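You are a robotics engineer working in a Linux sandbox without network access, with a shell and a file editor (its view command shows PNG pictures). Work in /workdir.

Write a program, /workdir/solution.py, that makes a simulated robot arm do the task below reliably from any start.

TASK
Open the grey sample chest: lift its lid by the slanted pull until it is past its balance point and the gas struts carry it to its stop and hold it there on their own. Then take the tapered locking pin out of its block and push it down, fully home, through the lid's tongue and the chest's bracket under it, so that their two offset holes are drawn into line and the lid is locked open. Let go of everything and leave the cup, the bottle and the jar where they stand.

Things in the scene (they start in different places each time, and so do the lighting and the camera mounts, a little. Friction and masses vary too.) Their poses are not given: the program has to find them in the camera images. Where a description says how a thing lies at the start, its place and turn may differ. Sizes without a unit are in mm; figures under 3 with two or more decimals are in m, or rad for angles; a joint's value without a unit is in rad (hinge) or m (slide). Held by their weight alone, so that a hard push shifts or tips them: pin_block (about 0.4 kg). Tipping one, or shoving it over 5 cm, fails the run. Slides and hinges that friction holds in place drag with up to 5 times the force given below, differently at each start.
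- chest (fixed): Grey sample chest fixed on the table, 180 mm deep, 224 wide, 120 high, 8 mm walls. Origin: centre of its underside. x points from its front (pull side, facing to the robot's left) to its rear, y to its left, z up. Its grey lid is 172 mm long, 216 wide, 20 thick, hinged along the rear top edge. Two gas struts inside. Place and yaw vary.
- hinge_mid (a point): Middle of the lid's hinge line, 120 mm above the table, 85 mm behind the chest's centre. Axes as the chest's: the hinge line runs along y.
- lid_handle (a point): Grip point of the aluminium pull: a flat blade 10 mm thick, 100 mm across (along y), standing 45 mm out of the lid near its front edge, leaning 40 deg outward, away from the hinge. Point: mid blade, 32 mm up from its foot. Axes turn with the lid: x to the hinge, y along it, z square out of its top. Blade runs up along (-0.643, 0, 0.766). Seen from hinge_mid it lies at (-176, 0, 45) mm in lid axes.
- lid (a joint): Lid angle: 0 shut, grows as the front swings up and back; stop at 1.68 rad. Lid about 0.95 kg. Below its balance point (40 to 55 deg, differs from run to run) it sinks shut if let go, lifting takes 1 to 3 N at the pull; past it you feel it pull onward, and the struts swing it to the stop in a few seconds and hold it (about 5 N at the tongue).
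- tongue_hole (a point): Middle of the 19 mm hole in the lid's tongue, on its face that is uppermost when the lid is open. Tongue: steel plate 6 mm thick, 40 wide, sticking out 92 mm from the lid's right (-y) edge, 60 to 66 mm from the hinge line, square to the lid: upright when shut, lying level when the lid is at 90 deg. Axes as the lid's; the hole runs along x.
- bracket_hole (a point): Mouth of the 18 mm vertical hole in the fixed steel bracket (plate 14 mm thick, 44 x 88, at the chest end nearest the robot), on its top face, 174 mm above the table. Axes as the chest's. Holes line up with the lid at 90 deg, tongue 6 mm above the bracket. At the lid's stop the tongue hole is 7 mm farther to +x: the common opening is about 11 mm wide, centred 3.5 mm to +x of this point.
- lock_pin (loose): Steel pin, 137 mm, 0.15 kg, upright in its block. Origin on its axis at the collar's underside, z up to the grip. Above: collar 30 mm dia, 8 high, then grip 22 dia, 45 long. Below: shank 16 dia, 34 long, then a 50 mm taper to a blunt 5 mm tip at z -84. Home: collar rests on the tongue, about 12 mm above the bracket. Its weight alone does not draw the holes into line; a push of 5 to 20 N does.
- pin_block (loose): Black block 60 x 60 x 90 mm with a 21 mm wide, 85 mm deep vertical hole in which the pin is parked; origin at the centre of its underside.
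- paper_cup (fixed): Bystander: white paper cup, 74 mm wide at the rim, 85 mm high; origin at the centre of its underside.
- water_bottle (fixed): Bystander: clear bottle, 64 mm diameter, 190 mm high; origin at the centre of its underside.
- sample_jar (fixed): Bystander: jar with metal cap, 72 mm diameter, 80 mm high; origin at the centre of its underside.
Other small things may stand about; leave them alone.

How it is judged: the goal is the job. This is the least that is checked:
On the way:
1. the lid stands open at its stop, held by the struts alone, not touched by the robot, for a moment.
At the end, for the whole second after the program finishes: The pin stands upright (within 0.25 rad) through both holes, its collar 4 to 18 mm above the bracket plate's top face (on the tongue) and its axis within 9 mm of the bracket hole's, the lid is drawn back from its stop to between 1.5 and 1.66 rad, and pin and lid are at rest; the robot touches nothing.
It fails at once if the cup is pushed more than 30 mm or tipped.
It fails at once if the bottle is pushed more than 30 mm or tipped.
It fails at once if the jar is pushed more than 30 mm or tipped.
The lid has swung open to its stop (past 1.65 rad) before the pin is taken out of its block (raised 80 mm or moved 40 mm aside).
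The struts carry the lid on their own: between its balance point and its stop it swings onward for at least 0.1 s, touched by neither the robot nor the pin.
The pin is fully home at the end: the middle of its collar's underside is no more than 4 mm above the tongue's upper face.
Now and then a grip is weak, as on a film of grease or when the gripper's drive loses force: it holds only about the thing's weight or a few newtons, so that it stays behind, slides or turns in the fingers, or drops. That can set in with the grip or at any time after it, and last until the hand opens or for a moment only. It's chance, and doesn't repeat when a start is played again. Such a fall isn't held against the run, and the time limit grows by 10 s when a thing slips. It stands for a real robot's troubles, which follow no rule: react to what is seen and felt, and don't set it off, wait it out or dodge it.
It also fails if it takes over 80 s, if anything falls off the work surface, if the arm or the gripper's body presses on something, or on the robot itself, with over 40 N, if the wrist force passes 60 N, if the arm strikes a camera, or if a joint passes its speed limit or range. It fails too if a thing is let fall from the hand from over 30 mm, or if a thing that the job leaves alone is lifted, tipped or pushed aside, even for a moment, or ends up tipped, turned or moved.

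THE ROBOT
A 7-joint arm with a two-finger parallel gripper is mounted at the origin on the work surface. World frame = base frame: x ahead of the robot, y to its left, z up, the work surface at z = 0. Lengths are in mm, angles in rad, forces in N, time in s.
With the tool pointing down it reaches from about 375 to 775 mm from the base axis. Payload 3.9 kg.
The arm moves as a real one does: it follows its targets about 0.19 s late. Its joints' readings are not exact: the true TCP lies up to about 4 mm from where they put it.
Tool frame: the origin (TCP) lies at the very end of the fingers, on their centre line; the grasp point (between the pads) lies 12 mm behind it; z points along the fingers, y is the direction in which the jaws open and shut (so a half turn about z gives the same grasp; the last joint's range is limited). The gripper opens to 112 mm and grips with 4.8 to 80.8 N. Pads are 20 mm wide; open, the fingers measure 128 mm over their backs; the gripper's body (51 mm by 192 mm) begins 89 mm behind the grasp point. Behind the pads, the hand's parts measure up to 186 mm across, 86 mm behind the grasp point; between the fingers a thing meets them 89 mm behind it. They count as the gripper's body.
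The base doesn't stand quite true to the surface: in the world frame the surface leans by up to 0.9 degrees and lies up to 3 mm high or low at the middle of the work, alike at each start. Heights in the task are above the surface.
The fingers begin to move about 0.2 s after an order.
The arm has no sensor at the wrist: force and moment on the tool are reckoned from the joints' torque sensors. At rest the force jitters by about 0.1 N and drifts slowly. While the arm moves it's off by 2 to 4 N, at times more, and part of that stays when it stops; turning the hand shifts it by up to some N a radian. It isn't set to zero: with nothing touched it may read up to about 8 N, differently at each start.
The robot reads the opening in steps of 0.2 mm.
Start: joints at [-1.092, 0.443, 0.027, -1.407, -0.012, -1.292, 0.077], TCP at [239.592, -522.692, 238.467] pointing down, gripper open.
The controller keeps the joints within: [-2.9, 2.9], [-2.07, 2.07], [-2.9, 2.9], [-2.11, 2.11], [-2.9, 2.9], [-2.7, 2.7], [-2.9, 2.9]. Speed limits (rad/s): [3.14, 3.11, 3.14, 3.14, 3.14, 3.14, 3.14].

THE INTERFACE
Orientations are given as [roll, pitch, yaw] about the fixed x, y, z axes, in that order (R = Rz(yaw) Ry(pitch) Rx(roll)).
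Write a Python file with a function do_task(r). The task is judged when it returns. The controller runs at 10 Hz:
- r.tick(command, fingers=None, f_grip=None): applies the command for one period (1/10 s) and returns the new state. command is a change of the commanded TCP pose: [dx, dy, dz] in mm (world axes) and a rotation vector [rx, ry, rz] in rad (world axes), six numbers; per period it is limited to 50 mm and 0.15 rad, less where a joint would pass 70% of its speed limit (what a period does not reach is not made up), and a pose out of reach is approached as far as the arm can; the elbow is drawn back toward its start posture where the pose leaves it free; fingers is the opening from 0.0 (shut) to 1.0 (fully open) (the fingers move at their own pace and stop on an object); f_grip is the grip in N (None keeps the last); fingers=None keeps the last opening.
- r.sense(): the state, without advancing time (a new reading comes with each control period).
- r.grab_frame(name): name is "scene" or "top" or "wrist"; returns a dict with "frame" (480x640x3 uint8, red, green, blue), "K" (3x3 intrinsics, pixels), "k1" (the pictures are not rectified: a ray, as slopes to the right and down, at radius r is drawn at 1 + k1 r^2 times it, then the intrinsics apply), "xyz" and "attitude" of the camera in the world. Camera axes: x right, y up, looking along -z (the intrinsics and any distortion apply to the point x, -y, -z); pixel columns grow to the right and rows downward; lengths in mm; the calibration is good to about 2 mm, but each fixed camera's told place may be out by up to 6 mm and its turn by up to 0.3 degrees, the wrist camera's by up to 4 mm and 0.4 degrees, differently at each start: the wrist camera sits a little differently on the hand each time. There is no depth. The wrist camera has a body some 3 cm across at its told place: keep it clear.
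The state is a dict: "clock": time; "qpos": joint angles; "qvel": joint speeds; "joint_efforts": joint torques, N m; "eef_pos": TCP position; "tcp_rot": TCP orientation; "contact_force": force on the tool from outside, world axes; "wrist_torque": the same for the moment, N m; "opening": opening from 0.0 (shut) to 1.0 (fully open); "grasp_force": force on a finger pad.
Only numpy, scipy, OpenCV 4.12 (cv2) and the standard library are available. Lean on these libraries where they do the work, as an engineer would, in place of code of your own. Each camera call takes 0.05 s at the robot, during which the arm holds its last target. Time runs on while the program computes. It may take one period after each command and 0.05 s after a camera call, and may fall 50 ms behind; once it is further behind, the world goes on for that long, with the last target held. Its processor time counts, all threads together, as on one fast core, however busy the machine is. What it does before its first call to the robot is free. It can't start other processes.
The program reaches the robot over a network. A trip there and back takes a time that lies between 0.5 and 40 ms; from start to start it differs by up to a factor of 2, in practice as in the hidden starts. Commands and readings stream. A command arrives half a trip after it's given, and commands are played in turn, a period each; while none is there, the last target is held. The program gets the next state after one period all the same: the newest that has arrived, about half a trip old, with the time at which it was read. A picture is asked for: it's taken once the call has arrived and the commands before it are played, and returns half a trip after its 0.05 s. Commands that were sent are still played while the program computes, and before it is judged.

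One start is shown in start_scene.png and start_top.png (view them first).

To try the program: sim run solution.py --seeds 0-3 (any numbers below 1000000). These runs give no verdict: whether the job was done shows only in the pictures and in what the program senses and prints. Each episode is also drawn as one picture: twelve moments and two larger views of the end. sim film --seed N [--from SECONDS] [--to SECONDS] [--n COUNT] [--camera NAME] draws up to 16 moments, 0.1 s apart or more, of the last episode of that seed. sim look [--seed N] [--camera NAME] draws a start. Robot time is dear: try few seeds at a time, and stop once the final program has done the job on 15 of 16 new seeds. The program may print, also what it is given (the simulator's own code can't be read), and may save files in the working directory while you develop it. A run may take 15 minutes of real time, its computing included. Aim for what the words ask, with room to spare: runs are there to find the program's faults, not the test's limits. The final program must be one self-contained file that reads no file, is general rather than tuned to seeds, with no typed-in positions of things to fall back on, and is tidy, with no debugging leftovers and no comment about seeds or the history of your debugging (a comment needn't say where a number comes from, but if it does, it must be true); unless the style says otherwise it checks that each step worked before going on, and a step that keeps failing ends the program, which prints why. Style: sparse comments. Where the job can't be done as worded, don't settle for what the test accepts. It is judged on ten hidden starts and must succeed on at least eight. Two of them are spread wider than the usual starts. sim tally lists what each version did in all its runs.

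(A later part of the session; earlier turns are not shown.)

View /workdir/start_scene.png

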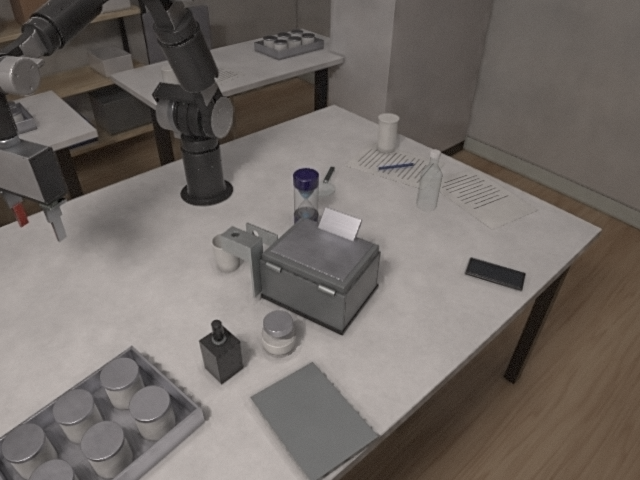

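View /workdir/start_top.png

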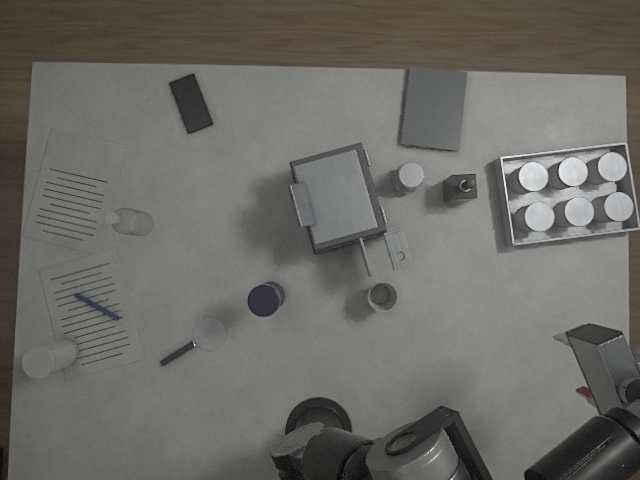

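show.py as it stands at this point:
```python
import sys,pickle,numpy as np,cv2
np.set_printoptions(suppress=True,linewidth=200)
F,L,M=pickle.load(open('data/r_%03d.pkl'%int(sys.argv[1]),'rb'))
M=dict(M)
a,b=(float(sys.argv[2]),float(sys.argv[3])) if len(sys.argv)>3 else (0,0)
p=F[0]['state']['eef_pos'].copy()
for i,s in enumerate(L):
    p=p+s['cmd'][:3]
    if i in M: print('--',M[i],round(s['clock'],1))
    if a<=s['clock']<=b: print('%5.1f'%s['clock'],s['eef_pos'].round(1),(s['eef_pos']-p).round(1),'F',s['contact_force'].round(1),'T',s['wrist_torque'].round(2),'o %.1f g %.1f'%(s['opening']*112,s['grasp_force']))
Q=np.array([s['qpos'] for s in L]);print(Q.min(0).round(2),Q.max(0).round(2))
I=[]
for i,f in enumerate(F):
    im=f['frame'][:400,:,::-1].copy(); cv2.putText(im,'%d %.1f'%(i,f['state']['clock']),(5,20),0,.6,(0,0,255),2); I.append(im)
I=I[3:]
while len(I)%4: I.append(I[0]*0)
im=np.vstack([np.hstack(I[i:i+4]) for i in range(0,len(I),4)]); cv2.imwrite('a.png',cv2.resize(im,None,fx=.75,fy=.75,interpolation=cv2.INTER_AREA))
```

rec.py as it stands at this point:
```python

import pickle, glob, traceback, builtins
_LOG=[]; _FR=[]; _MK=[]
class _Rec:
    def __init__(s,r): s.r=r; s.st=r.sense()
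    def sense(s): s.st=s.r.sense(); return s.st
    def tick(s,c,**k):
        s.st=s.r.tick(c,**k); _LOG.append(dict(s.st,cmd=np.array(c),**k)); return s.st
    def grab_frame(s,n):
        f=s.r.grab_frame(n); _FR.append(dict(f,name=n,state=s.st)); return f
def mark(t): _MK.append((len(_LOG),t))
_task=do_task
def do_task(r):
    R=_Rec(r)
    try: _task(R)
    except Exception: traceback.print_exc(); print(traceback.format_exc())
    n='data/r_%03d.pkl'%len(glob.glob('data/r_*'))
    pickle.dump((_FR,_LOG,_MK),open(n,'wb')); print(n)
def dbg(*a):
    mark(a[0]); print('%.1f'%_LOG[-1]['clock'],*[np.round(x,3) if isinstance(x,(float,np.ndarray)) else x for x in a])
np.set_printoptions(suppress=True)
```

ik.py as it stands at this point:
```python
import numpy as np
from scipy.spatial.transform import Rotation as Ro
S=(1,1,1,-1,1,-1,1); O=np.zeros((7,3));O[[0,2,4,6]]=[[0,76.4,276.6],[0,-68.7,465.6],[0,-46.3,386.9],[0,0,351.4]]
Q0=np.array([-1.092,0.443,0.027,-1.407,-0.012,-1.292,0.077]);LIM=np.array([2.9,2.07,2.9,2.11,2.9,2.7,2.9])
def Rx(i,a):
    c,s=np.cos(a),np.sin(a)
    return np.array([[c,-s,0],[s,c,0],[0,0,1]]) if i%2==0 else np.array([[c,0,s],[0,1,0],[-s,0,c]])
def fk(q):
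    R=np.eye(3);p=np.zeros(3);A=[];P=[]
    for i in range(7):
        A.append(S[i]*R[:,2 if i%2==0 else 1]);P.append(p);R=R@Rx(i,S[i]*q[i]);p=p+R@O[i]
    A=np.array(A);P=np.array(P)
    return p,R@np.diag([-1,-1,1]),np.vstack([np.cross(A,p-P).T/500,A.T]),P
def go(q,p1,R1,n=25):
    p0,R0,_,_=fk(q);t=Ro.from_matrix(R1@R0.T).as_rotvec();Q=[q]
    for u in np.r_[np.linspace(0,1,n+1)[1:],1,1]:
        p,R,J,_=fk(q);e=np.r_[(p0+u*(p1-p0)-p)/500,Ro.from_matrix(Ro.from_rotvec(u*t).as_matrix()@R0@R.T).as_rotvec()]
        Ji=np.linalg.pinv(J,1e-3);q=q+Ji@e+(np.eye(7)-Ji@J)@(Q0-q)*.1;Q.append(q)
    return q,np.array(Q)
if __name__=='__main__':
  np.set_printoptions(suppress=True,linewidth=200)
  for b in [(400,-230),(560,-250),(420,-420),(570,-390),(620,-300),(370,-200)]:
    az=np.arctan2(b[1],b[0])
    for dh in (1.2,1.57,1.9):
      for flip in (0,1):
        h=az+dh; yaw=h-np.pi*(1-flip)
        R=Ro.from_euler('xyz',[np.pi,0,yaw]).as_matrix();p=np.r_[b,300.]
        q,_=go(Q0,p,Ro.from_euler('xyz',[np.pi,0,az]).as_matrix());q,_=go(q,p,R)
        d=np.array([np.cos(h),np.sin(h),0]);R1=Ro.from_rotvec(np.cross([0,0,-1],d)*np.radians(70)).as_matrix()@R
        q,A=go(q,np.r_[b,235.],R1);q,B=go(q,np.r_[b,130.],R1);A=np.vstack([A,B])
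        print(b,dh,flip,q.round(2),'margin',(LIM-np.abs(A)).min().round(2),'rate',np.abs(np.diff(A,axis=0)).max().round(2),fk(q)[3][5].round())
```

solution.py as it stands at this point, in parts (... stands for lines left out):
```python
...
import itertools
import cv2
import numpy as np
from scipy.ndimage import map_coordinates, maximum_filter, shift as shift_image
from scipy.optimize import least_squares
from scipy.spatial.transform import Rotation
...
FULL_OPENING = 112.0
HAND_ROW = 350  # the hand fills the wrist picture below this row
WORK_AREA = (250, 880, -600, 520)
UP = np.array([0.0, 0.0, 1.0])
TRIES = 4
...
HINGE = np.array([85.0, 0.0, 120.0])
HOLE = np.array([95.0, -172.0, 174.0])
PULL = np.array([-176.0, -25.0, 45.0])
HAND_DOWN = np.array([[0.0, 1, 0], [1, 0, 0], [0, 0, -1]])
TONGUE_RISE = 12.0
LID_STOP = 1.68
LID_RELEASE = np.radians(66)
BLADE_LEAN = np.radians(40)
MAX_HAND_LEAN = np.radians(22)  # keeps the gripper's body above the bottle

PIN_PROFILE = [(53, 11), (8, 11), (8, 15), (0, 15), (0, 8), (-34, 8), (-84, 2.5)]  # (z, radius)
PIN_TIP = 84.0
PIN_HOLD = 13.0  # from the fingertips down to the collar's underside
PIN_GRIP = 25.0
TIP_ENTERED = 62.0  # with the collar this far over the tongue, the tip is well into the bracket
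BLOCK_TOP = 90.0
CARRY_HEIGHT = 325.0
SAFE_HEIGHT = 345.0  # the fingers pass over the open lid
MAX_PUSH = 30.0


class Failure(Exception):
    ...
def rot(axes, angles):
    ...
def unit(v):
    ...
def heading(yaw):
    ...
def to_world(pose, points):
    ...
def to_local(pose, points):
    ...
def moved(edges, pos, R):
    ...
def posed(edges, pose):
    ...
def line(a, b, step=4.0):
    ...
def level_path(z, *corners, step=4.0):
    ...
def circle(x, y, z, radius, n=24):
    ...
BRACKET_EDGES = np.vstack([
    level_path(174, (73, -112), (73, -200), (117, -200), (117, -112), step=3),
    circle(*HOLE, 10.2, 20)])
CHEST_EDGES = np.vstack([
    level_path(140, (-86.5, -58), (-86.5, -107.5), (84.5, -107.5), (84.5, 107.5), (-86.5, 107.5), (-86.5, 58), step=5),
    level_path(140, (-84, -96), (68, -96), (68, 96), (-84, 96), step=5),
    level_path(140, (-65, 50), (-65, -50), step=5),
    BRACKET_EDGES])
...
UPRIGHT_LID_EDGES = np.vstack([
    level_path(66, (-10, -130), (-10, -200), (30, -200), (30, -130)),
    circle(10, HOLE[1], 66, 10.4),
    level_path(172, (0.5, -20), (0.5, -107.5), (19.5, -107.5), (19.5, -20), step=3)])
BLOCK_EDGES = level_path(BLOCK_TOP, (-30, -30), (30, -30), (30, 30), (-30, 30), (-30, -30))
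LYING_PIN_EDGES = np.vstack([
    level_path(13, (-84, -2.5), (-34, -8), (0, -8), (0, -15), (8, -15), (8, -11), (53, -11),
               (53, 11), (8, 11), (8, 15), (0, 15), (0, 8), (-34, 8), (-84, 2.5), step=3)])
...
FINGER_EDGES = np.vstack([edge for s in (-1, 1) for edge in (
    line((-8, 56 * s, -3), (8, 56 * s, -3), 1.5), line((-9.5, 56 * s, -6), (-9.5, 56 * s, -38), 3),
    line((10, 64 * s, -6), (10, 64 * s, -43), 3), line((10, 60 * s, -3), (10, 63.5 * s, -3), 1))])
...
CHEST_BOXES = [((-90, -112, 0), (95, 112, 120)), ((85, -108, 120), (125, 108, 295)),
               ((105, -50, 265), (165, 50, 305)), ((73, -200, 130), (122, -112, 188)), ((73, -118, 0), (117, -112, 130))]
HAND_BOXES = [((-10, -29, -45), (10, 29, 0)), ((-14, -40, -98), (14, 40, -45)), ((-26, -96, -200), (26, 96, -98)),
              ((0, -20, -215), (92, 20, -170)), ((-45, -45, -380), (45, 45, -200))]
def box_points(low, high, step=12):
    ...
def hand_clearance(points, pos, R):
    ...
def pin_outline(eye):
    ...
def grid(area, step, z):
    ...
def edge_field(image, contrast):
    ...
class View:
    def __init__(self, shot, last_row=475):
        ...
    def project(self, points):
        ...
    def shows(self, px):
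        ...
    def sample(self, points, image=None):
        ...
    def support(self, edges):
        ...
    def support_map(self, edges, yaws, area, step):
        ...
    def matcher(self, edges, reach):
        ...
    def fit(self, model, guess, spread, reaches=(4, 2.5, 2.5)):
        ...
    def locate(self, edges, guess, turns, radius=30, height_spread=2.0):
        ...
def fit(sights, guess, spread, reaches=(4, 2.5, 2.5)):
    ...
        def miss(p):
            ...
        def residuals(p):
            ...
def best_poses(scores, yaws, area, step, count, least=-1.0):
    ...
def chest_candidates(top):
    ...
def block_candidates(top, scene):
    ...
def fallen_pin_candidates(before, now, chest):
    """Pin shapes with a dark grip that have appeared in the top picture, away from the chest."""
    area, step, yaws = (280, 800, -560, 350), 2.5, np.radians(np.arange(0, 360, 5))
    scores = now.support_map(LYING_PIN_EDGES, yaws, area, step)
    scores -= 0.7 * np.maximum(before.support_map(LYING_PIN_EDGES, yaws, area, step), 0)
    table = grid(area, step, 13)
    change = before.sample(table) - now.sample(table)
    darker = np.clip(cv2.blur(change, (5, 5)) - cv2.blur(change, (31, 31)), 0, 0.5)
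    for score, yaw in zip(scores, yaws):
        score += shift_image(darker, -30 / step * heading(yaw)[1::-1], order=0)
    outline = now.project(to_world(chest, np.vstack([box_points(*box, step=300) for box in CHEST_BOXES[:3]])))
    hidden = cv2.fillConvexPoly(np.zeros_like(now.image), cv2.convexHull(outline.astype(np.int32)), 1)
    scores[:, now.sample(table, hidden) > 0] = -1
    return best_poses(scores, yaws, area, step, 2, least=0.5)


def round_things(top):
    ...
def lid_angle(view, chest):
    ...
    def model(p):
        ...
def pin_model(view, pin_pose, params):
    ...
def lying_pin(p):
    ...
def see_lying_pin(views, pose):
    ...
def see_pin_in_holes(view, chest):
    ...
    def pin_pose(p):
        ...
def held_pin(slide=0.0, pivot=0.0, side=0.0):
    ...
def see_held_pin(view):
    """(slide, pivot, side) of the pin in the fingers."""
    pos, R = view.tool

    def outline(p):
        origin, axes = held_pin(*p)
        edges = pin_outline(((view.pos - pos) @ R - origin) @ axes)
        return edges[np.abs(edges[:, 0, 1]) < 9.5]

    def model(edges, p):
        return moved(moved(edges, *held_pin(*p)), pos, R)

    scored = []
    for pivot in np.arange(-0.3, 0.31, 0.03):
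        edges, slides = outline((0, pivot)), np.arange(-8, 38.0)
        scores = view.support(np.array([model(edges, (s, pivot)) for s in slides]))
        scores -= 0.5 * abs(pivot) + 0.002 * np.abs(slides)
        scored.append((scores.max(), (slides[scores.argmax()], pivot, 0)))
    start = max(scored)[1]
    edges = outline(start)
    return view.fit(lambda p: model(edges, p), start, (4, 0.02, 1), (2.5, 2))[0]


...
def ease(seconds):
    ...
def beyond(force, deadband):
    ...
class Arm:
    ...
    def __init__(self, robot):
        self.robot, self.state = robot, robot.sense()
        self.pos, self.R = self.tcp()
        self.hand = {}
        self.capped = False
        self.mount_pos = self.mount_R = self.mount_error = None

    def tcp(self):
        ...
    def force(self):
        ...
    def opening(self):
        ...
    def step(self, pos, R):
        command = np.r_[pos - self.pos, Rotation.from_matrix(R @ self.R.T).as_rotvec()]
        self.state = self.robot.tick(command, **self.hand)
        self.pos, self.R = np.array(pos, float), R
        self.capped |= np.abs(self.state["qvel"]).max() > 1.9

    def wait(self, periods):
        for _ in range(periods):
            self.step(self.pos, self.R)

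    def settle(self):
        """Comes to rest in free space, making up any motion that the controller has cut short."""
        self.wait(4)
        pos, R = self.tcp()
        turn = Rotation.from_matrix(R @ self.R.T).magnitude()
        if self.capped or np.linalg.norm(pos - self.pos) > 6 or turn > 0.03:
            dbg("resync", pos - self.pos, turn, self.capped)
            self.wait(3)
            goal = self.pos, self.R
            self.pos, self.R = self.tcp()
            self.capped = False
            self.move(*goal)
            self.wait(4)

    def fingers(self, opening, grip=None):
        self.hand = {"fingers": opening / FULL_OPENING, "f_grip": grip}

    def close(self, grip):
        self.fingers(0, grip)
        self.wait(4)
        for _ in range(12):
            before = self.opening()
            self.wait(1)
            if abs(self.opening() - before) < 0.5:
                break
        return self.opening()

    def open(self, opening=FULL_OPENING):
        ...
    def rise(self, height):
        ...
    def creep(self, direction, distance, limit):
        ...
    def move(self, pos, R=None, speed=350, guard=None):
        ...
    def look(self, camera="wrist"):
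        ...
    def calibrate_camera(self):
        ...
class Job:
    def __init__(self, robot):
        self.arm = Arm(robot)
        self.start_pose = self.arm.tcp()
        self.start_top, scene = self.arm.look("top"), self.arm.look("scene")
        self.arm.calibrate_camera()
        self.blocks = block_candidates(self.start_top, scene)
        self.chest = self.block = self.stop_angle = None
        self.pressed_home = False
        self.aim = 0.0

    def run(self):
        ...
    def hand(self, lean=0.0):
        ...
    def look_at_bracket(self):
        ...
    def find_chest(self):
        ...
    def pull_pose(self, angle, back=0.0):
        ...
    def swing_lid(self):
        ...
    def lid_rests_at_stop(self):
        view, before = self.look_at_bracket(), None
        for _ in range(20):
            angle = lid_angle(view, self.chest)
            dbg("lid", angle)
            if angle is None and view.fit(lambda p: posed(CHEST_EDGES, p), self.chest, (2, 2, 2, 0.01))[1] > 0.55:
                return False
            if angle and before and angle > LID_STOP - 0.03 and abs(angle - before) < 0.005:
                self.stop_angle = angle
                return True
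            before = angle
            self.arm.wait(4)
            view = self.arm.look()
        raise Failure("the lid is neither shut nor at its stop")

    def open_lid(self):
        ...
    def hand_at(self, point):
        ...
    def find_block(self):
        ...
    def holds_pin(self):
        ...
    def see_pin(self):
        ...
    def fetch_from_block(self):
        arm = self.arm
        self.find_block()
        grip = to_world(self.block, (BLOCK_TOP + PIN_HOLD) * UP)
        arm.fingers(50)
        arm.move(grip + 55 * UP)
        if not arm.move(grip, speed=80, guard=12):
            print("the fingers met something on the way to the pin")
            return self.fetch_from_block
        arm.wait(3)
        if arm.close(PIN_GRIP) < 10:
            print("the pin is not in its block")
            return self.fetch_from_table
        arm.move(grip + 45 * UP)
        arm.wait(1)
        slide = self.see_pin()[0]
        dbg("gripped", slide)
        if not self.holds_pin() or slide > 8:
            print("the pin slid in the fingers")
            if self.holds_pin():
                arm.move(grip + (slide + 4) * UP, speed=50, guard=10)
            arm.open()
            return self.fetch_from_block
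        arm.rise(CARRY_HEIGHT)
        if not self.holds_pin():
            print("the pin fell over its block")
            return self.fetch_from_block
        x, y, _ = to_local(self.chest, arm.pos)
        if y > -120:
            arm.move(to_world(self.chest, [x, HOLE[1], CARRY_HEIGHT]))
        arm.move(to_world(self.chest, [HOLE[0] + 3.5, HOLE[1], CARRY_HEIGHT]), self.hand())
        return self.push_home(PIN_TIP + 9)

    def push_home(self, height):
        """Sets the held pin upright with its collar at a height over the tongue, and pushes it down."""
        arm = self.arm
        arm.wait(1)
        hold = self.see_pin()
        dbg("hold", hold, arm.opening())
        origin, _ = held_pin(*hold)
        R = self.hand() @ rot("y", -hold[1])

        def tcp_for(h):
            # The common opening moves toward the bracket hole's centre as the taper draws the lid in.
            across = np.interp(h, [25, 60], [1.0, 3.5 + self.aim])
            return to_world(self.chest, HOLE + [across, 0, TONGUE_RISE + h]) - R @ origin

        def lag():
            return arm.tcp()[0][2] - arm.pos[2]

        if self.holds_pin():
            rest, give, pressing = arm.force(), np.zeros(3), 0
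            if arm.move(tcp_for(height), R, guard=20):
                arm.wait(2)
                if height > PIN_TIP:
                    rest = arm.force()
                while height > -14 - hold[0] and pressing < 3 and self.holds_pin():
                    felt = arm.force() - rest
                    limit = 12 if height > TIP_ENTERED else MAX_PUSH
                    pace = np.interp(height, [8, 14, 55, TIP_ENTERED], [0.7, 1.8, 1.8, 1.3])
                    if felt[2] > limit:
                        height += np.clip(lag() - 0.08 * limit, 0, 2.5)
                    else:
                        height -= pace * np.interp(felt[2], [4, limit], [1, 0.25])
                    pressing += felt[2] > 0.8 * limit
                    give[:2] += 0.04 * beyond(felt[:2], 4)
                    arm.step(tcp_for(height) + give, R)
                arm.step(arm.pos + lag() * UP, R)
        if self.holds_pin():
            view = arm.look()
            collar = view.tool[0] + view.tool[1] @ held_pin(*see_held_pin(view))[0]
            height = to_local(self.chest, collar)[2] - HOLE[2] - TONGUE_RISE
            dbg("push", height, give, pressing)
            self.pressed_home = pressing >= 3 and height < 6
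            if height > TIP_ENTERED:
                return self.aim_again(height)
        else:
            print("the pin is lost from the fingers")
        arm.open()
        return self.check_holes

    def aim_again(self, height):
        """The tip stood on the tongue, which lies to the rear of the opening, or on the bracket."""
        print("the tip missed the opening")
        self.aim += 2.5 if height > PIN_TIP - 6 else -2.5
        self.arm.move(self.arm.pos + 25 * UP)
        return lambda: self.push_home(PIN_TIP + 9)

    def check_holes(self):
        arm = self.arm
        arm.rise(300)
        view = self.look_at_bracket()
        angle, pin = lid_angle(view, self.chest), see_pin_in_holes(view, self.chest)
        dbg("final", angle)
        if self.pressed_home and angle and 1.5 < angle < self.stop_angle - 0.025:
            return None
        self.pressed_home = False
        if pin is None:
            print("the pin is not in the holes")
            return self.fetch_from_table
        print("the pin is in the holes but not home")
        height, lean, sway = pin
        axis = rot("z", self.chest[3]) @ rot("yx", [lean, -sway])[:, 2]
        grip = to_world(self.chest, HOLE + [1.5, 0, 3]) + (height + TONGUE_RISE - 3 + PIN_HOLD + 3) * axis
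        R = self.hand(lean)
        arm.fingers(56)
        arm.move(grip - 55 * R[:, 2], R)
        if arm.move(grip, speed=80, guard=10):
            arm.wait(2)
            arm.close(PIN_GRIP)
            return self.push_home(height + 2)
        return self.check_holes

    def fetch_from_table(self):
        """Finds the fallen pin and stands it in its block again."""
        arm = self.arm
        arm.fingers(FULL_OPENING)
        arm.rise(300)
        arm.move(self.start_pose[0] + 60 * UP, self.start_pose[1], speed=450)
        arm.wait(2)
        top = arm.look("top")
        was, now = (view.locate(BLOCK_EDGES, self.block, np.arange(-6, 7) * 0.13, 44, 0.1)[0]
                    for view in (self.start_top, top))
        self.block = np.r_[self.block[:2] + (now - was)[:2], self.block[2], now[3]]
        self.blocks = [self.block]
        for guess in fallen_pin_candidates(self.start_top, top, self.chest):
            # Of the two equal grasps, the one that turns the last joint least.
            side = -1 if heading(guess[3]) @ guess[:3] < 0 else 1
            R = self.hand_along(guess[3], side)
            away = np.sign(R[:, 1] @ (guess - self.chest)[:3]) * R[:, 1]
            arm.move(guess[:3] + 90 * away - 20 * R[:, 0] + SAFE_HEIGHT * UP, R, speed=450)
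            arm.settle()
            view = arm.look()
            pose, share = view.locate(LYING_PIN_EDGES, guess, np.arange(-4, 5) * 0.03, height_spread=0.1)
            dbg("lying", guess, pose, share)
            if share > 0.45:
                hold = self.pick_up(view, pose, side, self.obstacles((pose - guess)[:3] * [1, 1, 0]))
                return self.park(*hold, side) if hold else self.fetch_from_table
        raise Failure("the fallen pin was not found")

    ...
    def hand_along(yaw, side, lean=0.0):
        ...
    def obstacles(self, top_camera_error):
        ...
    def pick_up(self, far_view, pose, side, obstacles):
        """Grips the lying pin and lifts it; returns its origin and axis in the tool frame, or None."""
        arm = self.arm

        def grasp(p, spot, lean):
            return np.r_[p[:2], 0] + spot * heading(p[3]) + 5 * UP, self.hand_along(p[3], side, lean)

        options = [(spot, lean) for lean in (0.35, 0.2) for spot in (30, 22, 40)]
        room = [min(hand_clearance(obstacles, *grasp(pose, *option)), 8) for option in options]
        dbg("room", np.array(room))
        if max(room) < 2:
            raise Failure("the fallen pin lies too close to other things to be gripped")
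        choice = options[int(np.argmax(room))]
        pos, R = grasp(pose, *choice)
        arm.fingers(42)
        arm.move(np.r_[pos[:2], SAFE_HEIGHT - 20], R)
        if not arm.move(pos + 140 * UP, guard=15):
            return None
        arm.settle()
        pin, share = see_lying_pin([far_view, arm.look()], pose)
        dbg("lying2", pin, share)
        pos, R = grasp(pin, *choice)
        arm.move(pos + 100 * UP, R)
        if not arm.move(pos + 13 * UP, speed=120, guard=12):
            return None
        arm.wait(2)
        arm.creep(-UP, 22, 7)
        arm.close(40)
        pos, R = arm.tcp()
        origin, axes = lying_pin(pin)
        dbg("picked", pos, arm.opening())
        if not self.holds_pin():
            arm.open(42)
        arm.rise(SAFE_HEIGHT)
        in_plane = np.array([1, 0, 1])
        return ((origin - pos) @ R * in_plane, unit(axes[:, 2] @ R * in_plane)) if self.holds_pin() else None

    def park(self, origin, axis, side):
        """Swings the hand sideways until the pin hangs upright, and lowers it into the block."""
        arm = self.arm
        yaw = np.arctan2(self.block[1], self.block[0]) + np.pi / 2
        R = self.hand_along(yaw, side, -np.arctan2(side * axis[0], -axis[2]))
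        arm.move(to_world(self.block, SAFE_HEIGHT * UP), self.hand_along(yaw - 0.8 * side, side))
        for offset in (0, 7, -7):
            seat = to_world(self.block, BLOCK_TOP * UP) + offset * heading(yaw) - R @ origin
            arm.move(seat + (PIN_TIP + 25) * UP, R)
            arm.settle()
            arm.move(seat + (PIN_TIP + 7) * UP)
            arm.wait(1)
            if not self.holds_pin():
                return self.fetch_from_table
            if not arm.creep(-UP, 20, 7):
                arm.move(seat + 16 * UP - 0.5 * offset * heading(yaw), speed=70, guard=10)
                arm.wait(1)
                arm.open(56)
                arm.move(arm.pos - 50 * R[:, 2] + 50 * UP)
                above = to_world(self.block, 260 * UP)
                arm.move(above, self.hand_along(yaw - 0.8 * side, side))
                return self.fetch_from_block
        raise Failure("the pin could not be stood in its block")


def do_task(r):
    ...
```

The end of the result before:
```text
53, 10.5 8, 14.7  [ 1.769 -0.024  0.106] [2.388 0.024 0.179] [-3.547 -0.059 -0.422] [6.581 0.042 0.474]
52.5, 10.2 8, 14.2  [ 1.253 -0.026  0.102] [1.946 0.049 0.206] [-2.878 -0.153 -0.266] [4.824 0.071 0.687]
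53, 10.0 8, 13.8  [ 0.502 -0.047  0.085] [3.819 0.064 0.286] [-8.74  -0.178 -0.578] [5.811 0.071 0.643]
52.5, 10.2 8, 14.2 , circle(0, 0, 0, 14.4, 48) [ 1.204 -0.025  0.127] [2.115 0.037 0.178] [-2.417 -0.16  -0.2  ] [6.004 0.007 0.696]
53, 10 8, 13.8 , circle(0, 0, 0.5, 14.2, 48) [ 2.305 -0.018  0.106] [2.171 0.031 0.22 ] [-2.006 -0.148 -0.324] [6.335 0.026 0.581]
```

```bash
cd /workdir; python3 - <<'E'
s=open('solution.py').read()
def rep(a,b,n=1):
    global s
    assert s.count(a)==n,(s.count(a),a); s=s.replace(a,b)
rep('''    """(slide, pivot, side) of the pin in the fingers."""''','''    """(slide, pivot, side) of the pin in the fingers; a slide or pivot within the picture's noise counts as none."""''')
rep('''    return view.fit(lambda p: model(edges, p), start, (4, 0.02, 1), (2.5, 2))[0]''','''    hold = view.fit(lambda p: model(edges, p), start, (4, 0.02, 1), (2.5, 2))[0]
    dbg("raw", hold)
    return np.where(np.abs(hold) > (8, 0.09, 0), hold, 0)''')
rep("slide > 8","slide > 0")
rep("pressing >= 3 and height < 6","pressing >= 3 and height < 8")
rep("1.5 < angle < self.stop_angle - 0.025","1.5 < angle < LID_STOP - 0.025")
rep("                self.stop_angle = angle\n","")
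rep("self.block = self.stop_angle = None","self.block = None")
open('solution.py','w').write(s)
E
cat > t10.py <<'E'
import solution
from solution import *
import pickle
np.set_printoptions(suppress=True,precision=2,linewidth=200)
for n,ch,bl,g,p in [(8,[588.2,165.625,0.35,-1.262],[526.12,-312.642,2.294,1.221],[467.5,-95,0,1.745],[475.171,-84.365,0,1.871]),(9,[691.411,67.781,-0.396,-1.349],[489.072,-317.713,2.224,0.268],[422.5,-192.5,0,1.047],[424.403,-189.968,0,1.003])]:
    F,L,M=pickle.load(open('data/r_%03d.pkl'%n,'rb'))
    j=Job.__new__(Job);j.chest=np.array(ch);j.block=np.array(bl);j.start_top=View(F[0]);p=np.array(p)
    print([w.mean(0)[:2] for w in round_things(j.start_top)])
    ob=j.obstacles((p-g)[:3]*[1,1,0]);side=-1 if heading(p[3])@p[:3]<0 else 1
    for lean in (.6,.35,.2,0,-.35,-.6):
        print(lean,np.array([hand_clearance(ob,p[:3]+s*heading(p[3])+5*UP,j.hand_along(p[3],side,lean)) for s in (42,30,20,-14,-26)]))
E
python3 t10.py
(cat solution.py rec.py; echo "LO,HI=56,80"; cat inj.py) > dev.py; sim run dev.py --seeds 10-11 | grep -v drawn;  (cat solution.py rec.py; echo "LO,HI=4,14"; cat inj.py) > dev.py; sim run dev.py --seeds 12-13 | grep -v drawn
```

```text
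[array([ 556., -530.]), array([ 396., -202.]), array([ 654., -514.]), array([462., 414.]), array([ 526., -318.]), array([ 670., -374.]), array([840., 346.]), array([774., 318.])]
0.6 [0. 0. 0. 0. 0.]
0.35 [0. 0. 0. 0. 0.]
0.2 [ 0.    0.    0.   12.41 24.1 ]
0 [11.46 17.94 23.56 18.63 18.  ]
-0.35 [27.56 16.37  7.29  3.26  3.48]
-0.6 [1.23 0.   0.   0.   0.  ]
[array([334., 138.]), array([ 372., -194.]), array([ 556., -528.]), array([ 656., -512.]), array([ 488., -324.]), array([ 662., -348.]), array([614., 428.]), array([ 306., -210.]), array([574., -16.]), array([780., 322.]), array([ 422., -334.])]
0.6 [0. 0. 0. 0. 0.]
0.35 [0. 0. 0. 0. 0.]
0.2 [0. 0. 0. 0. 0.]
0 [7.94 8.2  0.   0.   0.  ]
-0.35 [0. 0. 0. 0. 0.]
-0.6 [0. 0. 0. 0. 0.]
seed 10: ran (36.34 s, 1.72 s of it while the program computed)
  peaks (forces smoothed over 0.04 s; joint_speed as a share of its limit): {'wrist_N': 31.35, 'joint_speed': 0.25}
  printed:
    4.2 chest [645.468  23.883   1.484  -1.396] [645.542  23.872   1.484  -1.396] 0.808 [ 1.591  2.635 -0.838]
    15.8 lid 1.673
    16.3 lid 1.673
    19.3 block [ 442.771 -279.55     2.447    0.644] 1.0
    22.9 raw [ 0.638 -0.033  0.273]
    22.9 gripped 0.0
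    25.7 raw [ 1.311 -0.017  0.432]
    25.7 hold [0.    0.    0.432] 21.311
    INJECT 71 29.125
    32.6 raw [12.732 -0.055  0.308]
    32.6 push 0.579 [0. 0. 0.] 3
    34.8 standing [ 1.225  0.129  0.037 -0.021 -1.172] 0.479 0.817
    34.8 final 1.632
    The lid is locked open.
    data/r_019.pkl
seed 11: ran (47.15 s, 3.49 s of it while the program computed)
  peaks (forces smoothed over 0.04 s; joint_speed as a share of its limit): {'wrist_N': 18.03, 'joint_speed': 0.26}
  printed:
    4.8 chest [583.147 190.911  -0.856  -1.474] [582.999 190.842  -0.856  -1.474] 0.721 [ 2.469 -1.483  0.053]
    16.3 lid 1.677
    16.7 lid 1.676
    20.8 block [ 420.46  -413.953    3.222    1.189] 1.0
    24.5 raw [35.814 -0.083 -0.554]
    24.5 gripped 35.814
    the pin slid in the fingers
    26.1 block [ 420.589 -414.041    3.776    1.19 ] 1.0
    29.8 raw [-0.788 -0.029 -0.119]
    29.8 gripped 0.0
    INJECT 76 31.3167
    33.7 raw [ 1.236  0.004 -0.288]
    33.7 hold [ 0.     0.    -0.288] 0.474
    the pin is lost from the fingers
    35.3 standing [-4.205  0.071  0.192 -0.979 -0.894] 0.322 0.364
    35.3 final 1.677
    the pin is not in the holes
    43.5 lying [457.5   267.5     0.      0.175] [489.411 278.662  -0.001   0.223] 0.388
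    45.6 lying [470.    162.5     0.      5.323] [497.825 157.078  -0.001   5.188] 0.524
    45.6 room [0. 0. 0. 0. 0. 0.]
    Giving up: the fallen pin lies too close to other things to be gripped
    data/r_020.pkl
2 run
seed 12: ran (45.77 s, 1.94 s of it while the program computed)
  peaks (forces smoothed over 0.04 s; joint_speed as a share of its limit): {'wrist_N': 29.91, 'joint_speed': 0.22}
  printed:
    4.5 chest [663.489  85.416  -1.431  -1.391] [663.59   85.232  -1.431  -1.391] 0.766 [-1.583  0.475  3.404]
    16.1 lid 1.687
    16.5 lid 1.688
    19.8 block [ 422.718 -291.619    2.597    1.206] 1.0
    INJECT 9 23.3667
    23.5 raw [4.313 0.038 0.243]
    23.5 gripped 0.0
    the pin fell over its block
    26.5 block [ 421.973 -290.954    3.26     1.206] 1.0
    30.1 raw [ 1.963 -0.008  0.308]
    30.1 gripped 0.0
    33.2 raw [ 1.674 -0.021  0.255]
    33.2 hold [0.    0.    0.255] 21.311
    41.8 raw [ 1.538  0.005 -0.31 ]
    41.8 push 2.605 [ 0.047 -0.886  0.   ] 3
    44.1 standing [-1.852  0.13   0.008  0.997 -0.437] 0.574 0.837
    44.1 final 1.642
    The lid is locked open.
    data/r_022.pkl
seed 13: ran (44.23 s, 1.06 s of it while the program computed)
  peaks (forces smoothed over 0.04 s; joint_speed as a share of its limit): {'wrist_N': 36.98, 'joint_speed': 0.25}
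  printed:
    3.7 chest [637.248  35.579   2.12   -1.336] [637.358  35.563   2.12   -1.336] 0.78 [-0.66  -2.174  2.586]
    15.1 lid 1.677
    15.6 lid 1.676
    18.6 block [ 480.575 -258.82     2.034    1.023] 1.0
    22.2 raw [ 1.419 -0.025  0.08 ]
    22.2 gripped 0.0
    INJECT 11 22.4667
    the pin fell over its block
    25.3 block [ 480.284 -258.614    2.524    1.022] 1.0
    28.8 raw [ 2.273 -0.034  0.014]
    28.8 gripped 0.0
    31.6 raw [ 3.388 -0.012  0.213]
    31.6 hold [0.    0.    0.213] 21.311
    40.5 raw [ 1.061 -0.062  0.421]
    40.5 push -0.612 [-1.376  0.115  0.   ] 3
    42.7 standing [-4.225  0.065  0.026  1.633 -1.809] 0.518 0.827
    42.7 final 1.63
    The lid is locked open.
    data/r_021.pkl
2 run
```

```bash
cd /workdir; python3 show.py 20 22.8 26 | cut -c1-130
```

View /workdir/a.png

```text
-- chest 5.2
-- lid 16.4
-- lid 16.9
-- block 21.0
 22.9 [ 420.5 -414.3  108.4] [ 0.  -0.3  2.1] F [ 1.8  2.  -0.9] T [-0.05  0.07  0.07] o 50.0 g 0.0
 23.0 [ 420.5 -414.3  107.4] [ 0.1 -0.4  1.2] F [ 1.6  1.1 -0.6] T [-0.04  0.06  0.03] o 50.0 g 0.0
 23.1 [ 420.6 -414.3  107.1] [ 0.1 -0.4  0.9] F [ 1.   0.8 -0.3] T [-0.03  0.04  0.02] o 50.0 g 0.0
 23.2 [ 420.6 -414.3  106.9] [ 0.1 -0.4  0.6] F [ 1.6  0.5 -0.5] T [-0.02  0.06  0.  ] o 50.0 g 0.0
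 23.3 [ 420.5 -414.2  106.7] [ 0.1 -0.3  0.4] F [ 1.2  0.4 -0.6] T [-0.03  0.06 -0.  ] o 50.0 g 0.0
 23.4 [ 420.5 -414.2  106.5] [ 0.  -0.3  0.3] F [ 1.1  0.8 -0.8] T [-0.03  0.06  0.02] o 43.1 g 0.0
 23.5 [ 420.4 -414.2  106.3] [-0.  -0.3  0.1] F [ 1.3  1.3 -1. ] T [-0.04  0.07  0.03] o 31.5 g 0.0
 23.6 [ 420.5 -414.2  106.2] [-0.  -0.3 -0. ] F [0.8 1.6 0.4] T [-0.01  0.08  0.05] o 21.3 g 25.0
 23.7 [ 420.5 -414.3  106.2] [ 0.1 -0.3 -0.1] F [0.4 2.6 2.9] T [0.16 0.18 0.05] o 21.3 g 25.0
 23.8 [ 420.6 -414.3  106.1] [ 0.1 -0.4 -2.3] F [ 0.6  1.7 -0.6] T [-0.04  0.08  0.07] o 21.8 g 10.5
 23.9 [ 420.5 -414.3  105.9] [ 0.1 -0.4 -8.7] F [ 0.5  1.4 -0.8] T [-0.06  0.08  0.05] o 21.8 g 4.5
 24.0 [ 419.7 -413.6  106.7] [ -0.7   0.3 -17. ] F [ 1.3  0.9 -3.2] T [-0.17  0.08  0.04] o 21.8 g 4.4
 24.1 [ 418.2 -412.2  112.4] [ -2.3   1.7 -21.3] F [-0.7  1.9 -2.6] T [-0.04  0.09  0.09] o 21.8 g 4.4
 24.2 [ 419.3 -413.1  122.8] [ -1.2   0.9 -19.9] F [ 1.   2.2 -1.7] T [-0.03  0.08  0.07] o 21.8 g 4.4
 24.3 [ 420.1 -413.9  133.6] [ -0.3   0.1 -15.4] F [ 0.1  2.7 -1.7] T [-0.03  0.08  0.12] o 21.8 g 4.4
 24.4 [ 420.5 -414.2  142.4] [ 0.1 -0.3 -8.8] F [-1.   2.1  0.1] T [ 0.03 -0.02  0.11] o 21.5 g 4.4
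 24.5 [ 420.8 -414.6  148.3] [ 0.4 -0.6 -2.9] F [-1.6  1.9 -0.1] T [-0.07 -0.03  0.14] o 7.8 g 0.0
-- gripped 24.6
 24.6 [ 420.5 -414.3  151.1] [ 0.1 -0.4 -0.1] F [-0.8  1.3 -1.1] T [-0.05  0.05  0.09] o 0.5 g 0.0
 24.7 [ 420.4 -414.2  151.4] [-0.  -0.3  0.2] F [-1.1  1.4 -1.3] T [-0.05  0.05  0.09] o 0.5 g 0.0
 24.8 [ 420.5 -414.2  151.5] [ 0.  -0.3  0.3] F [-1.1  1.2 -1.6] T [-0.06  0.06  0.08] o 7.3 g 0.0
 24.9 [ 420.5 -414.3  151.7] [ 0.  -0.3  0.4] F [-0.8  1.  -2. ] T [-0.06  0.08  0.08] o 18.9 g 0.0
 25.0 [ 420.6 -414.4  151.8] [ 0.1 -0.4  0.6] F [-0.5  1.1 -2.1] T [-0.07  0.1   0.07] o 31.5 g 0.0
 25.1 [ 420.7 -414.4  152. ] [ 1.  -0.4 -1.1] F [-0.4  0.7 -2.3] T [-0.05  0.11  0.04] o 44.0 g 0.0
 25.2 [ 420.3 -414.3  152.6] [ 2.6 -0.  -5.6] F [-0.2  0.3 -2.6] T [-0.06  0.12  0.02] o 56.4 g 0.0
 25.3 [ 418.9 -414.   154.9] [  4.2   0.5 -10.7] F [-0.5 -0.6 -2.7] T [-0.02  0.11 -0.03] o 68.9 g 0.0
 25.4 [ 416.9 -414.4  160.2] [  5.6   0.4 -13.6] F [ 0.7 -0.1 -1.8] T [-0.03  0.09 -0.01] o 81.5 g 0.0
 25.5 [ 414.3 -414.9  167.4] [  6.    0.2 -13.9] F [-0.2  0.1 -0.8] T [-0.02  0.04  0.01] o 94.0 g 0.0
 25.6 [ 411.4 -415.3  175.1] [  5.1   0.  -11.3] F [ 0.7  1.6 -0.3] T [-0.02  0.04  0.06] o 106.3 g 0.0
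 25.7 [ 408.8 -415.7  181.8] [ 3.3 -0.3 -6.5] F [-0.2  2.3  1.8] T [-0.01 -0.05  0.13] o 111.3 g 0.0
 25.8 [ 406.9 -416.   186.2] [ 1.4 -0.6 -2. ] F [0.3 1.4 0.6] T [-0.02  0.    0.07] o 112.0 g 0.0
 25.9 [ 406.1 -415.9  188. ] [ 0.6 -0.5 -0.2] F [1.4 1.4 0.2] T [-0.03  0.04  0.05] o 112.0 g 0.0
-- block 26.3
-- gripped 30.0
-- hold 33.9
-- final 35.6
-- lying 43.7
[-1.09 -0.11 -0.39 -1.89 -0.46 -1.59 -0.88] [ 0.67  0.72  0.49 -1.16  0.41 -1.01  1.37]
```

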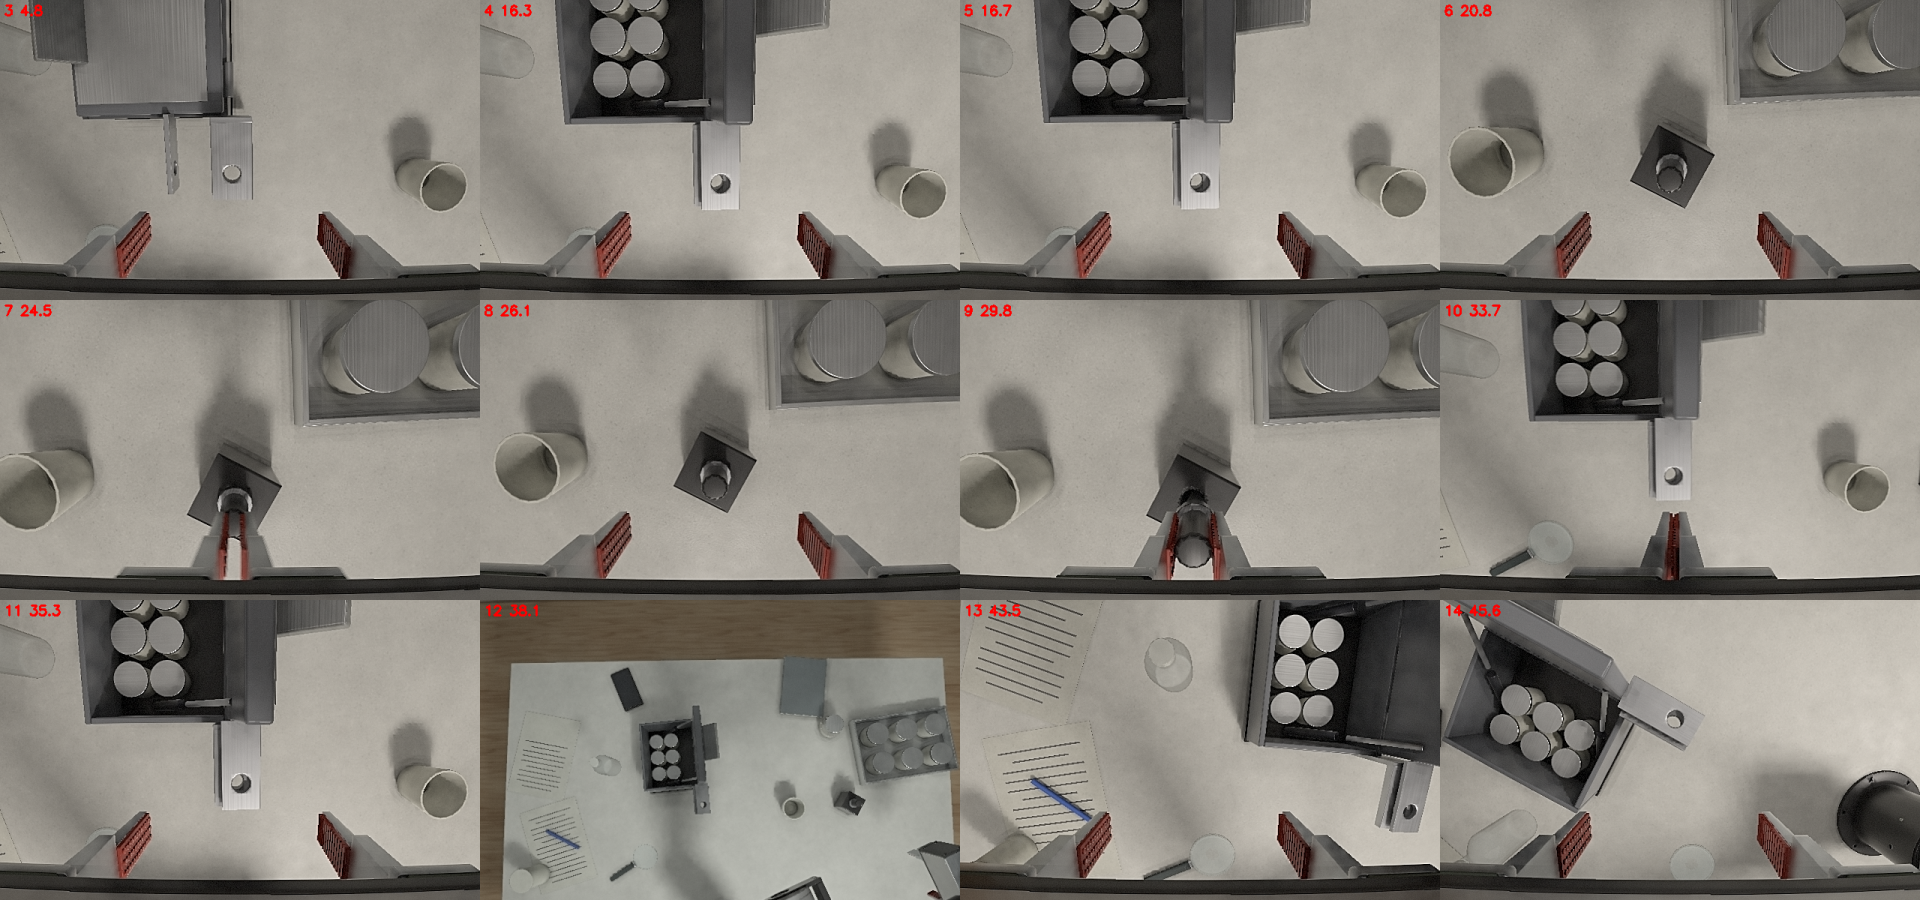

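```bash
cd /workdir; sed -i 's/np.radians(70)/np.radians(92)/; s/for dh in (1.2,1.57,1.9)/for dh in (1.57,)/' ik.py; python3 ik.py; python3 - <<'E'
s=open('solution.py').read()
def rep(a,b,n=1):
    global s
    assert s.count(a)==n,(s.count(a),a); s=s.replace(a,b)
rep('''        self.capped = False
        self.mount_pos''','''        self.capped = False
        self.gripping = False
        self.last_held_at = self.pos
        self.mount_pos''')
rep('''.max() > 1.9
''','''.max() > 1.9
        if self.gripping and self.opening() > 8:
            self.last_held_at = self.tcp()[0]
            if self.state["grasp_force"] < 0.4 * self.hand["f_grip"] < 0.4 * FIRM_GRIP:
                print("the grip has weakened; tightening it")
                self.hand["f_grip"] = FIRM_GRIP
''')
rep('''"f_grip": grip}
''','''"f_grip": grip}
        self.gripping = False
''')
rep('''                break
        return self.opening()''','''                break
        self.gripping = grip >= PIN_GRIP
        return self.opening()''')
rep("PIN_GRIP = 25.0\n","PIN_GRIP = 25.0\nFIRM_GRIP = 70.0\n")
rep('''        if not self.holds_pin():
            print("the pin fell over its block")
            return self.fetch_from_block
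        x, y, _ = to_local(self.chest, arm.pos)
        if y > -120:
            arm.move(to_world(self.chest, [x, HOLE[1], CARRY_HEIGHT]))
        arm.move(to_world(self.chest, [HOLE[0] + 3.5, HOLE[1], CARRY_HEIGHT]), self.hand())
        return self.push_home(PIN_TIP + 9)
''','''        x, y, _ = to_local(self.chest, arm.pos)
        if self.holds_pin() and y > -120:
            arm.move(to_world(self.chest, [x, HOLE[1], CARRY_HEIGHT]))
        if self.holds_pin():
            arm.move(to_world(self.chest, [HOLE[0] + 3.5, HOLE[1], CARRY_HEIGHT]), self.hand())
        return self.push_home(PIN_TIP + 9)

    def after_drop(self):
        print("the pin has dropped from the fingers")
        self.arm.fingers(FULL_OPENING)
        for place, step in ((self.block[:3], self.fetch_from_block), (to_world(self.chest, HOLE), self.check_holes)):
            if np.linalg.norm((self.arm.last_held_at - place)[:2]) < 35:
                self.arm.wait(4)
                return step
        return self.fetch_from_table
''')
i=s.index('    def push_home');j=s.index('    def aim_again')
s=s[:i]+'''    def push_home(self, height):
        """Sets the held pin upright with its collar at a height over the tongue, and pushes it down."""
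        arm = self.arm
        arm.wait(1)
        if not self.holds_pin():
            return self.after_drop()
        hold = self.see_pin()
        dbg("hold", hold, arm.opening())
        R = self.hand() @ rot("y", -hold[1])

        def tcp_for(h):
            # The common opening moves toward the bracket hole's centre as the taper draws the lid in.
            across = np.interp(h, [25, 60], [1.0, 3.5 + self.aim])
            return to_world(self.chest, HOLE + [across, 0, TONGUE_RISE + h]) - R @ held_pin(*hold)[0]

        rest, firm = arm.force(), False
        if arm.move(tcp_for(height), R, guard=20):
            arm.wait(2)
            firm = self.press(tcp_for, height, -14 - hold[0], arm.force() if height > PIN_TIP else rest)
        if not self.holds_pin():
            return self.after_drop()
        view = arm.look()
        collar = view.tool[0] + view.tool[1] @ held_pin(*see_held_pin(view))[0]
        height = to_local(self.chest, collar)[2] - HOLE[2] - TONGUE_RISE
        dbg("push", height, firm)
        if height > TIP_ENTERED:
            return self.aim_again(height)
        self.pressed_home = firm and height < 8
        arm.open()
        return self.check_holes

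    def press(self, tcp_for, height, lowest, rest):
        """Goes down along tcp_for(height), yielding sideways, until stopped; returns whether it was."""
        arm, give, stalled = self.arm, np.zeros(3), 0
        while height > lowest and stalled < 3 and self.holds_pin():
            felt = arm.force() - rest
            limit = 12 if height > TIP_ENTERED else MAX_PUSH
            pace = np.interp(height, [8, 14, 55, TIP_ENTERED], [0.7, 1.8, 1.8, 1.3])
            if felt[2] > limit:
                height += np.clip(arm.tcp()[0][2] - arm.pos[2] - 0.08 * limit, 0, 2.5)
            else:
                height -= pace * np.interp(felt[2], [4, limit], [1, 0.25])
            stalled += felt[2] > 0.8 * limit
            give[:2] += 0.04 * beyond(felt[:2], 4)
            arm.step(tcp_for(height) + give, arm.R)
        arm.step(np.r_[arm.pos[:2], arm.tcp()[0][2]], arm.R)
        dbg("give", give)
        return stalled >= 3

'''+s[j:]
rep('''    hidden = cv2.fillConvexPoly(np.zeros_like(now.image), cv2.convexHull(outline.astype(np.int32)), 1)
''','''    hidden = cv2.fillConvexPoly(np.zeros_like(now.image), cv2.convexHull(outline.astype(np.int32)), 1)
    hidden = cv2.dilate(hidden, np.ones((15, 15)))
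''')
rep("if share > 0.45:","if share > 0.55:")
rep('''            # Of the two equal grasps, the one that turns the last joint least.
            side = -1 if heading(guess[3]) @ guess[:3] < 0 else 1
''','''            # The camera goes on the grip's side unless the last joint cannot turn that far.
            side = 1 if heading(guess[3]) @ unit(guess[:3]) > -0.6 else -1
''')
rep('''        options = [(spot, lean) for lean in (0.35, 0.2) for spot in (30, 22, 40)]
''','''        # With the camera on the tip's side, only a leaning hand keeps it off the table when parking.
        options = list(itertools.product((30, 40, 22), (0.35, 0.17, 0.0) if side == 1 else (0.35,)))
''')
rep('''        arm.move(to_world(self.block, SAFE_HEIGHT * UP), self.hand_along(yaw - 0.8 * side, side))
''','''        half_turned = self.hand_along(yaw - 0.8 * side, side)
        if arm.R[:, 0] @ half_turned[:, 0] < -0.7:
            arm.move(arm.pos, self.hand_along(np.arctan2(arm.pos[1], arm.pos[0]) - 1.0, 1))
        arm.move(to_world(self.block, SAFE_HEIGHT * UP), half_turned)
''')
rep('''                above = to_world(self.block, 260 * UP)
                arm.move(above, self.hand_along(yaw - 0.8 * side, side))
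''','''                arm.move(to_world(self.block, 240 * UP), half_turned)
''')
rep("seat + 16 * UP","seat + 18 * UP")
rep('''        raise Failure("the fallen pin was not found")''','''        if self.searched_in_vain:
            raise Failure("the fallen pin was not found")
        self.searched_in_vain = True
        return self.fetch_from_block''')
rep("        self.pressed_home = False\n        self.aim","        self.pressed_home = self.searched_in_vain = False\n        self.aim")
rep('''            print("the pin is not in its block")
''','''            print("the pin is not in its block")
            arm.open()
''')
open('solution.py','w').write(s)
E
(cat solution.py rec.py; echo "LO,HI=26,37"; cat inj.py) > dev.py; sim run dev.py --seeds 14-17 | grep -v -e drawn -e ' lid ' -e ' raw '
```

```text
(400, -230) 1.57 0 [-1.34  1.1   0.3  -1.55  0.88 -1.73  0.56] margin 0.47 rate 0.07 [ 225. -534.  118.]
(400, -230) 1.57 1 [-1.83  1.28  1.06 -1.71  0.42 -1.37 -2.12] margin 0.4 rate 0.07 [ 225. -534.  118.]
(560, -250) 1.57 0 [-1.18  1.25  0.52 -1.12  0.86 -1.72  0.91] margin 0.82 rate 0.06 [ 417. -571.  118.]
(560, -250) 1.57 1 [-1.48  1.4   1.12 -1.26  0.39 -1.49 -1.93] margin 0.67 rate 0.06 [ 417. -571.  118.]
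(420, -420) 1.57 0 [-1.52  1.23  0.42 -1.17  0.92 -1.75  0.84] margin 0.84 rate 0.06 [ 171. -668.  118.]
(420, -420) 1.57 1 [-1.84  1.34  1.02 -1.3   0.48 -1.5  -2.02] margin 0.73 rate 0.06 [ 171. -668.  118.]
(570, -390) 1.57 0 [-1.29  1.37  0.62 -0.8   0.82 -1.77  1.12] margin 0.7 rate 0.05 [ 371. -680.  118.]
(570, -390) 1.57 1 [-1.47  1.44  1.06 -0.91  0.45 -1.64 -1.88] margin 0.63 rate 0.05 [ 371. -680.  118.]
(620, -300) 1.57 0 [-1.15  1.37  0.64 -0.82  0.81 -1.76  1.12] margin 0.7 rate 0.05 [ 467. -616.  118.]
(620, -300) 1.57 1 [-1.34  1.44  1.09 -0.93  0.42 -1.63 -1.86] margin 0.63 rate 0.06 [ 467. -616.  118.]
(370, -200) 1.57 0 [-1.33  1.08  0.26 -1.64  0.85 -1.72  0.47] margin 0.35 rate 0.07 [ 203. -509.  118.]
(370, -200) 1.57 1 [-1.87  1.26  1.05 -1.81  0.41 -1.35 -2.16] margin 0.3 rate 0.07 [ 203. -509.  118.]
seed 14: stopped at 38.07 s: the arm or the gripper's body pressed on something with over 40 N (38.07 s, 2.73 s of it while the program computed)
  peaks (forces smoothed over 0.04 s; joint_speed as a share of its limit): {'wrist_N': 43.87, 'joint_speed': 0.68}
  printed:
    4.0 chest [585.627 135.151   1.134  -0.978] [585.757 135.187   1.134  -0.978] 0.73 [ 1.181 -0.786  1.497]
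    19.5 block [ 400.607 -237.656    2.94     0.568] 1.0
    23.1 gripped 0.0
    INJECT 31 25.225
    the grip has weakened; tightening it
    the pin has dropped from the fingers
    27.3 standing [-0.278  0.064  0.205 -0.617 -1.385] 0.288 0.341
    27.3 final 1.684
    the pin is not in the holes
    34.0 lying [ 452.5   -140.       0.       4.363] [ 482.694 -114.068    0.002    4.404] 0.544
seed 15: ran (78.42 s, 4.62 s of it while the program computed)
  peaks (forces smoothed over 0.04 s; joint_speed as a share of its limit): {'wrist_N': 30.81, 'joint_speed': 0.49}
  printed:
    4.0 chest [657.19   35.427  -1.051  -1.472] [657.303  35.326  -1.051  -1.472] 0.668 [-0.637  3.749  3.323]
    19.1 block [ 447.003 -295.676    3.086    1.217] 1.0
    22.8 gripped 0.0
    INJECT 35 25.375
    the grip has weakened; tightening it
    25.8 hold [35.828  0.    -0.238] 23.916
    26.5 give [0. 0. 0.]
    the pin has dropped from the fingers
    27.9 standing [-3.308  0.081  0.233 -0.92   1.076] 0.318 0.39
    27.9 final 1.678
    the pin is not in the holes
    36.0 lying [442.5     7.5     0.      4.538] [444.825  14.627   0.      4.572] 0.874
    36.0 room [0.    0.    0.    0.    0.    0.    0.    0.    4.311]
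    39.0 lying2 [443.765  14.078  15.752   4.587  -0.086] 0.777
    43.8 picked [438.157  -8.406   1.778] 21.311
    59.6 block [ 445.7   -295.061    4.152    1.21 ] 1.0
    63.3 gripped 0.0
    66.3 hold [ 0.     0.    -0.017] 21.311
    74.7 give [0. 0. 0.]
    74.7 push 3.316 True
    77.0 standing [ 1.756  0.107  0.041 -0.456 -0.205] 0.49 0.817
    77.0 final 1.631
    data/r_025.pkl
seed 16: ran (54.84 s, 4.98 s of it while the program computed)
  peaks (forces smoothed over 0.04 s; joint_speed as a share of its limit): {'wrist_N': 15.93, 'joint_speed': 0.28}
  printed:
    3.9 chest [682.884  -0.452  -1.821  -1.288] [682.981  -0.378  -1.821  -1.288] 0.676 [1.704 0.541 2.85 ]
    19.0 block [ 410.11  -322.12     3.455    0.616] 1.0
    22.6 gripped 0.0
    INJECT 35 25.175
    the grip has weakened; tightening it
    25.6 hold [19.712  0.    -0.915] 23.916
    26.4 give [0. 0. 0.]
    the pin has dropped from the fingers
    27.7 standing [-0.749 -0.034 -0.049  1.661  0.617] 0.344 0.587
    27.7 final 1.684
    the pin is not in the holes
    35.3 lying [ 572.5   -147.5      0.       3.229] [ 572.434 -117.7     -0.       3.294] 0.408
    37.4 lying [ 422.5   -380.       0.       2.182] [ 400.919 -352.099   -0.001    2.197] 0.214
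    40.9 block [ 409.499 -321.518    4.19     0.617] 1.0
    the pin is not in its block
    51.3 lying [ 590.    -177.5      0.       3.229] [ 605.971 -145.652    0.       3.393] 0.078
    53.4 lying [ 422.5   -380.       0.       2.182] [ 400.861 -352.318   -0.001    2.192] 0.223
    Giving up: the fallen pin was not found
    data/r_024.pkl
seed 17: ran (36.52 s, 3.67 s of it while the program computed)
  peaks (forces smoothed over 0.04 s; joint_speed as a share of its limit): {'wrist_N': 12.05, 'joint_speed': 0.28}
  printed:
    3.6 chest [640.707 -18.21    2.211  -1.276] [640.941 -18.17    2.211  -1.276] 0.7 [-2.734  0.554  3.552]
    19.3 block [ 566.559 -387.505    2.398    0.591] 1.0
    23.1 gripped 0.0
    INJECT 29 25.025
    the grip has weakened; tightening it
    the pin has dropped from the fingers
    34.4 lying [ 505.    -177.5      0.       1.833] [ 514.778 -183.773    0.001    1.812] 0.738
    34.4 room [0. 0. 0. 0. 0. 0. 0. 0. 0.]
    Giving up: the fallen pin lies too close to other things to be gripped
    data/r_023.pkl
4 run
```

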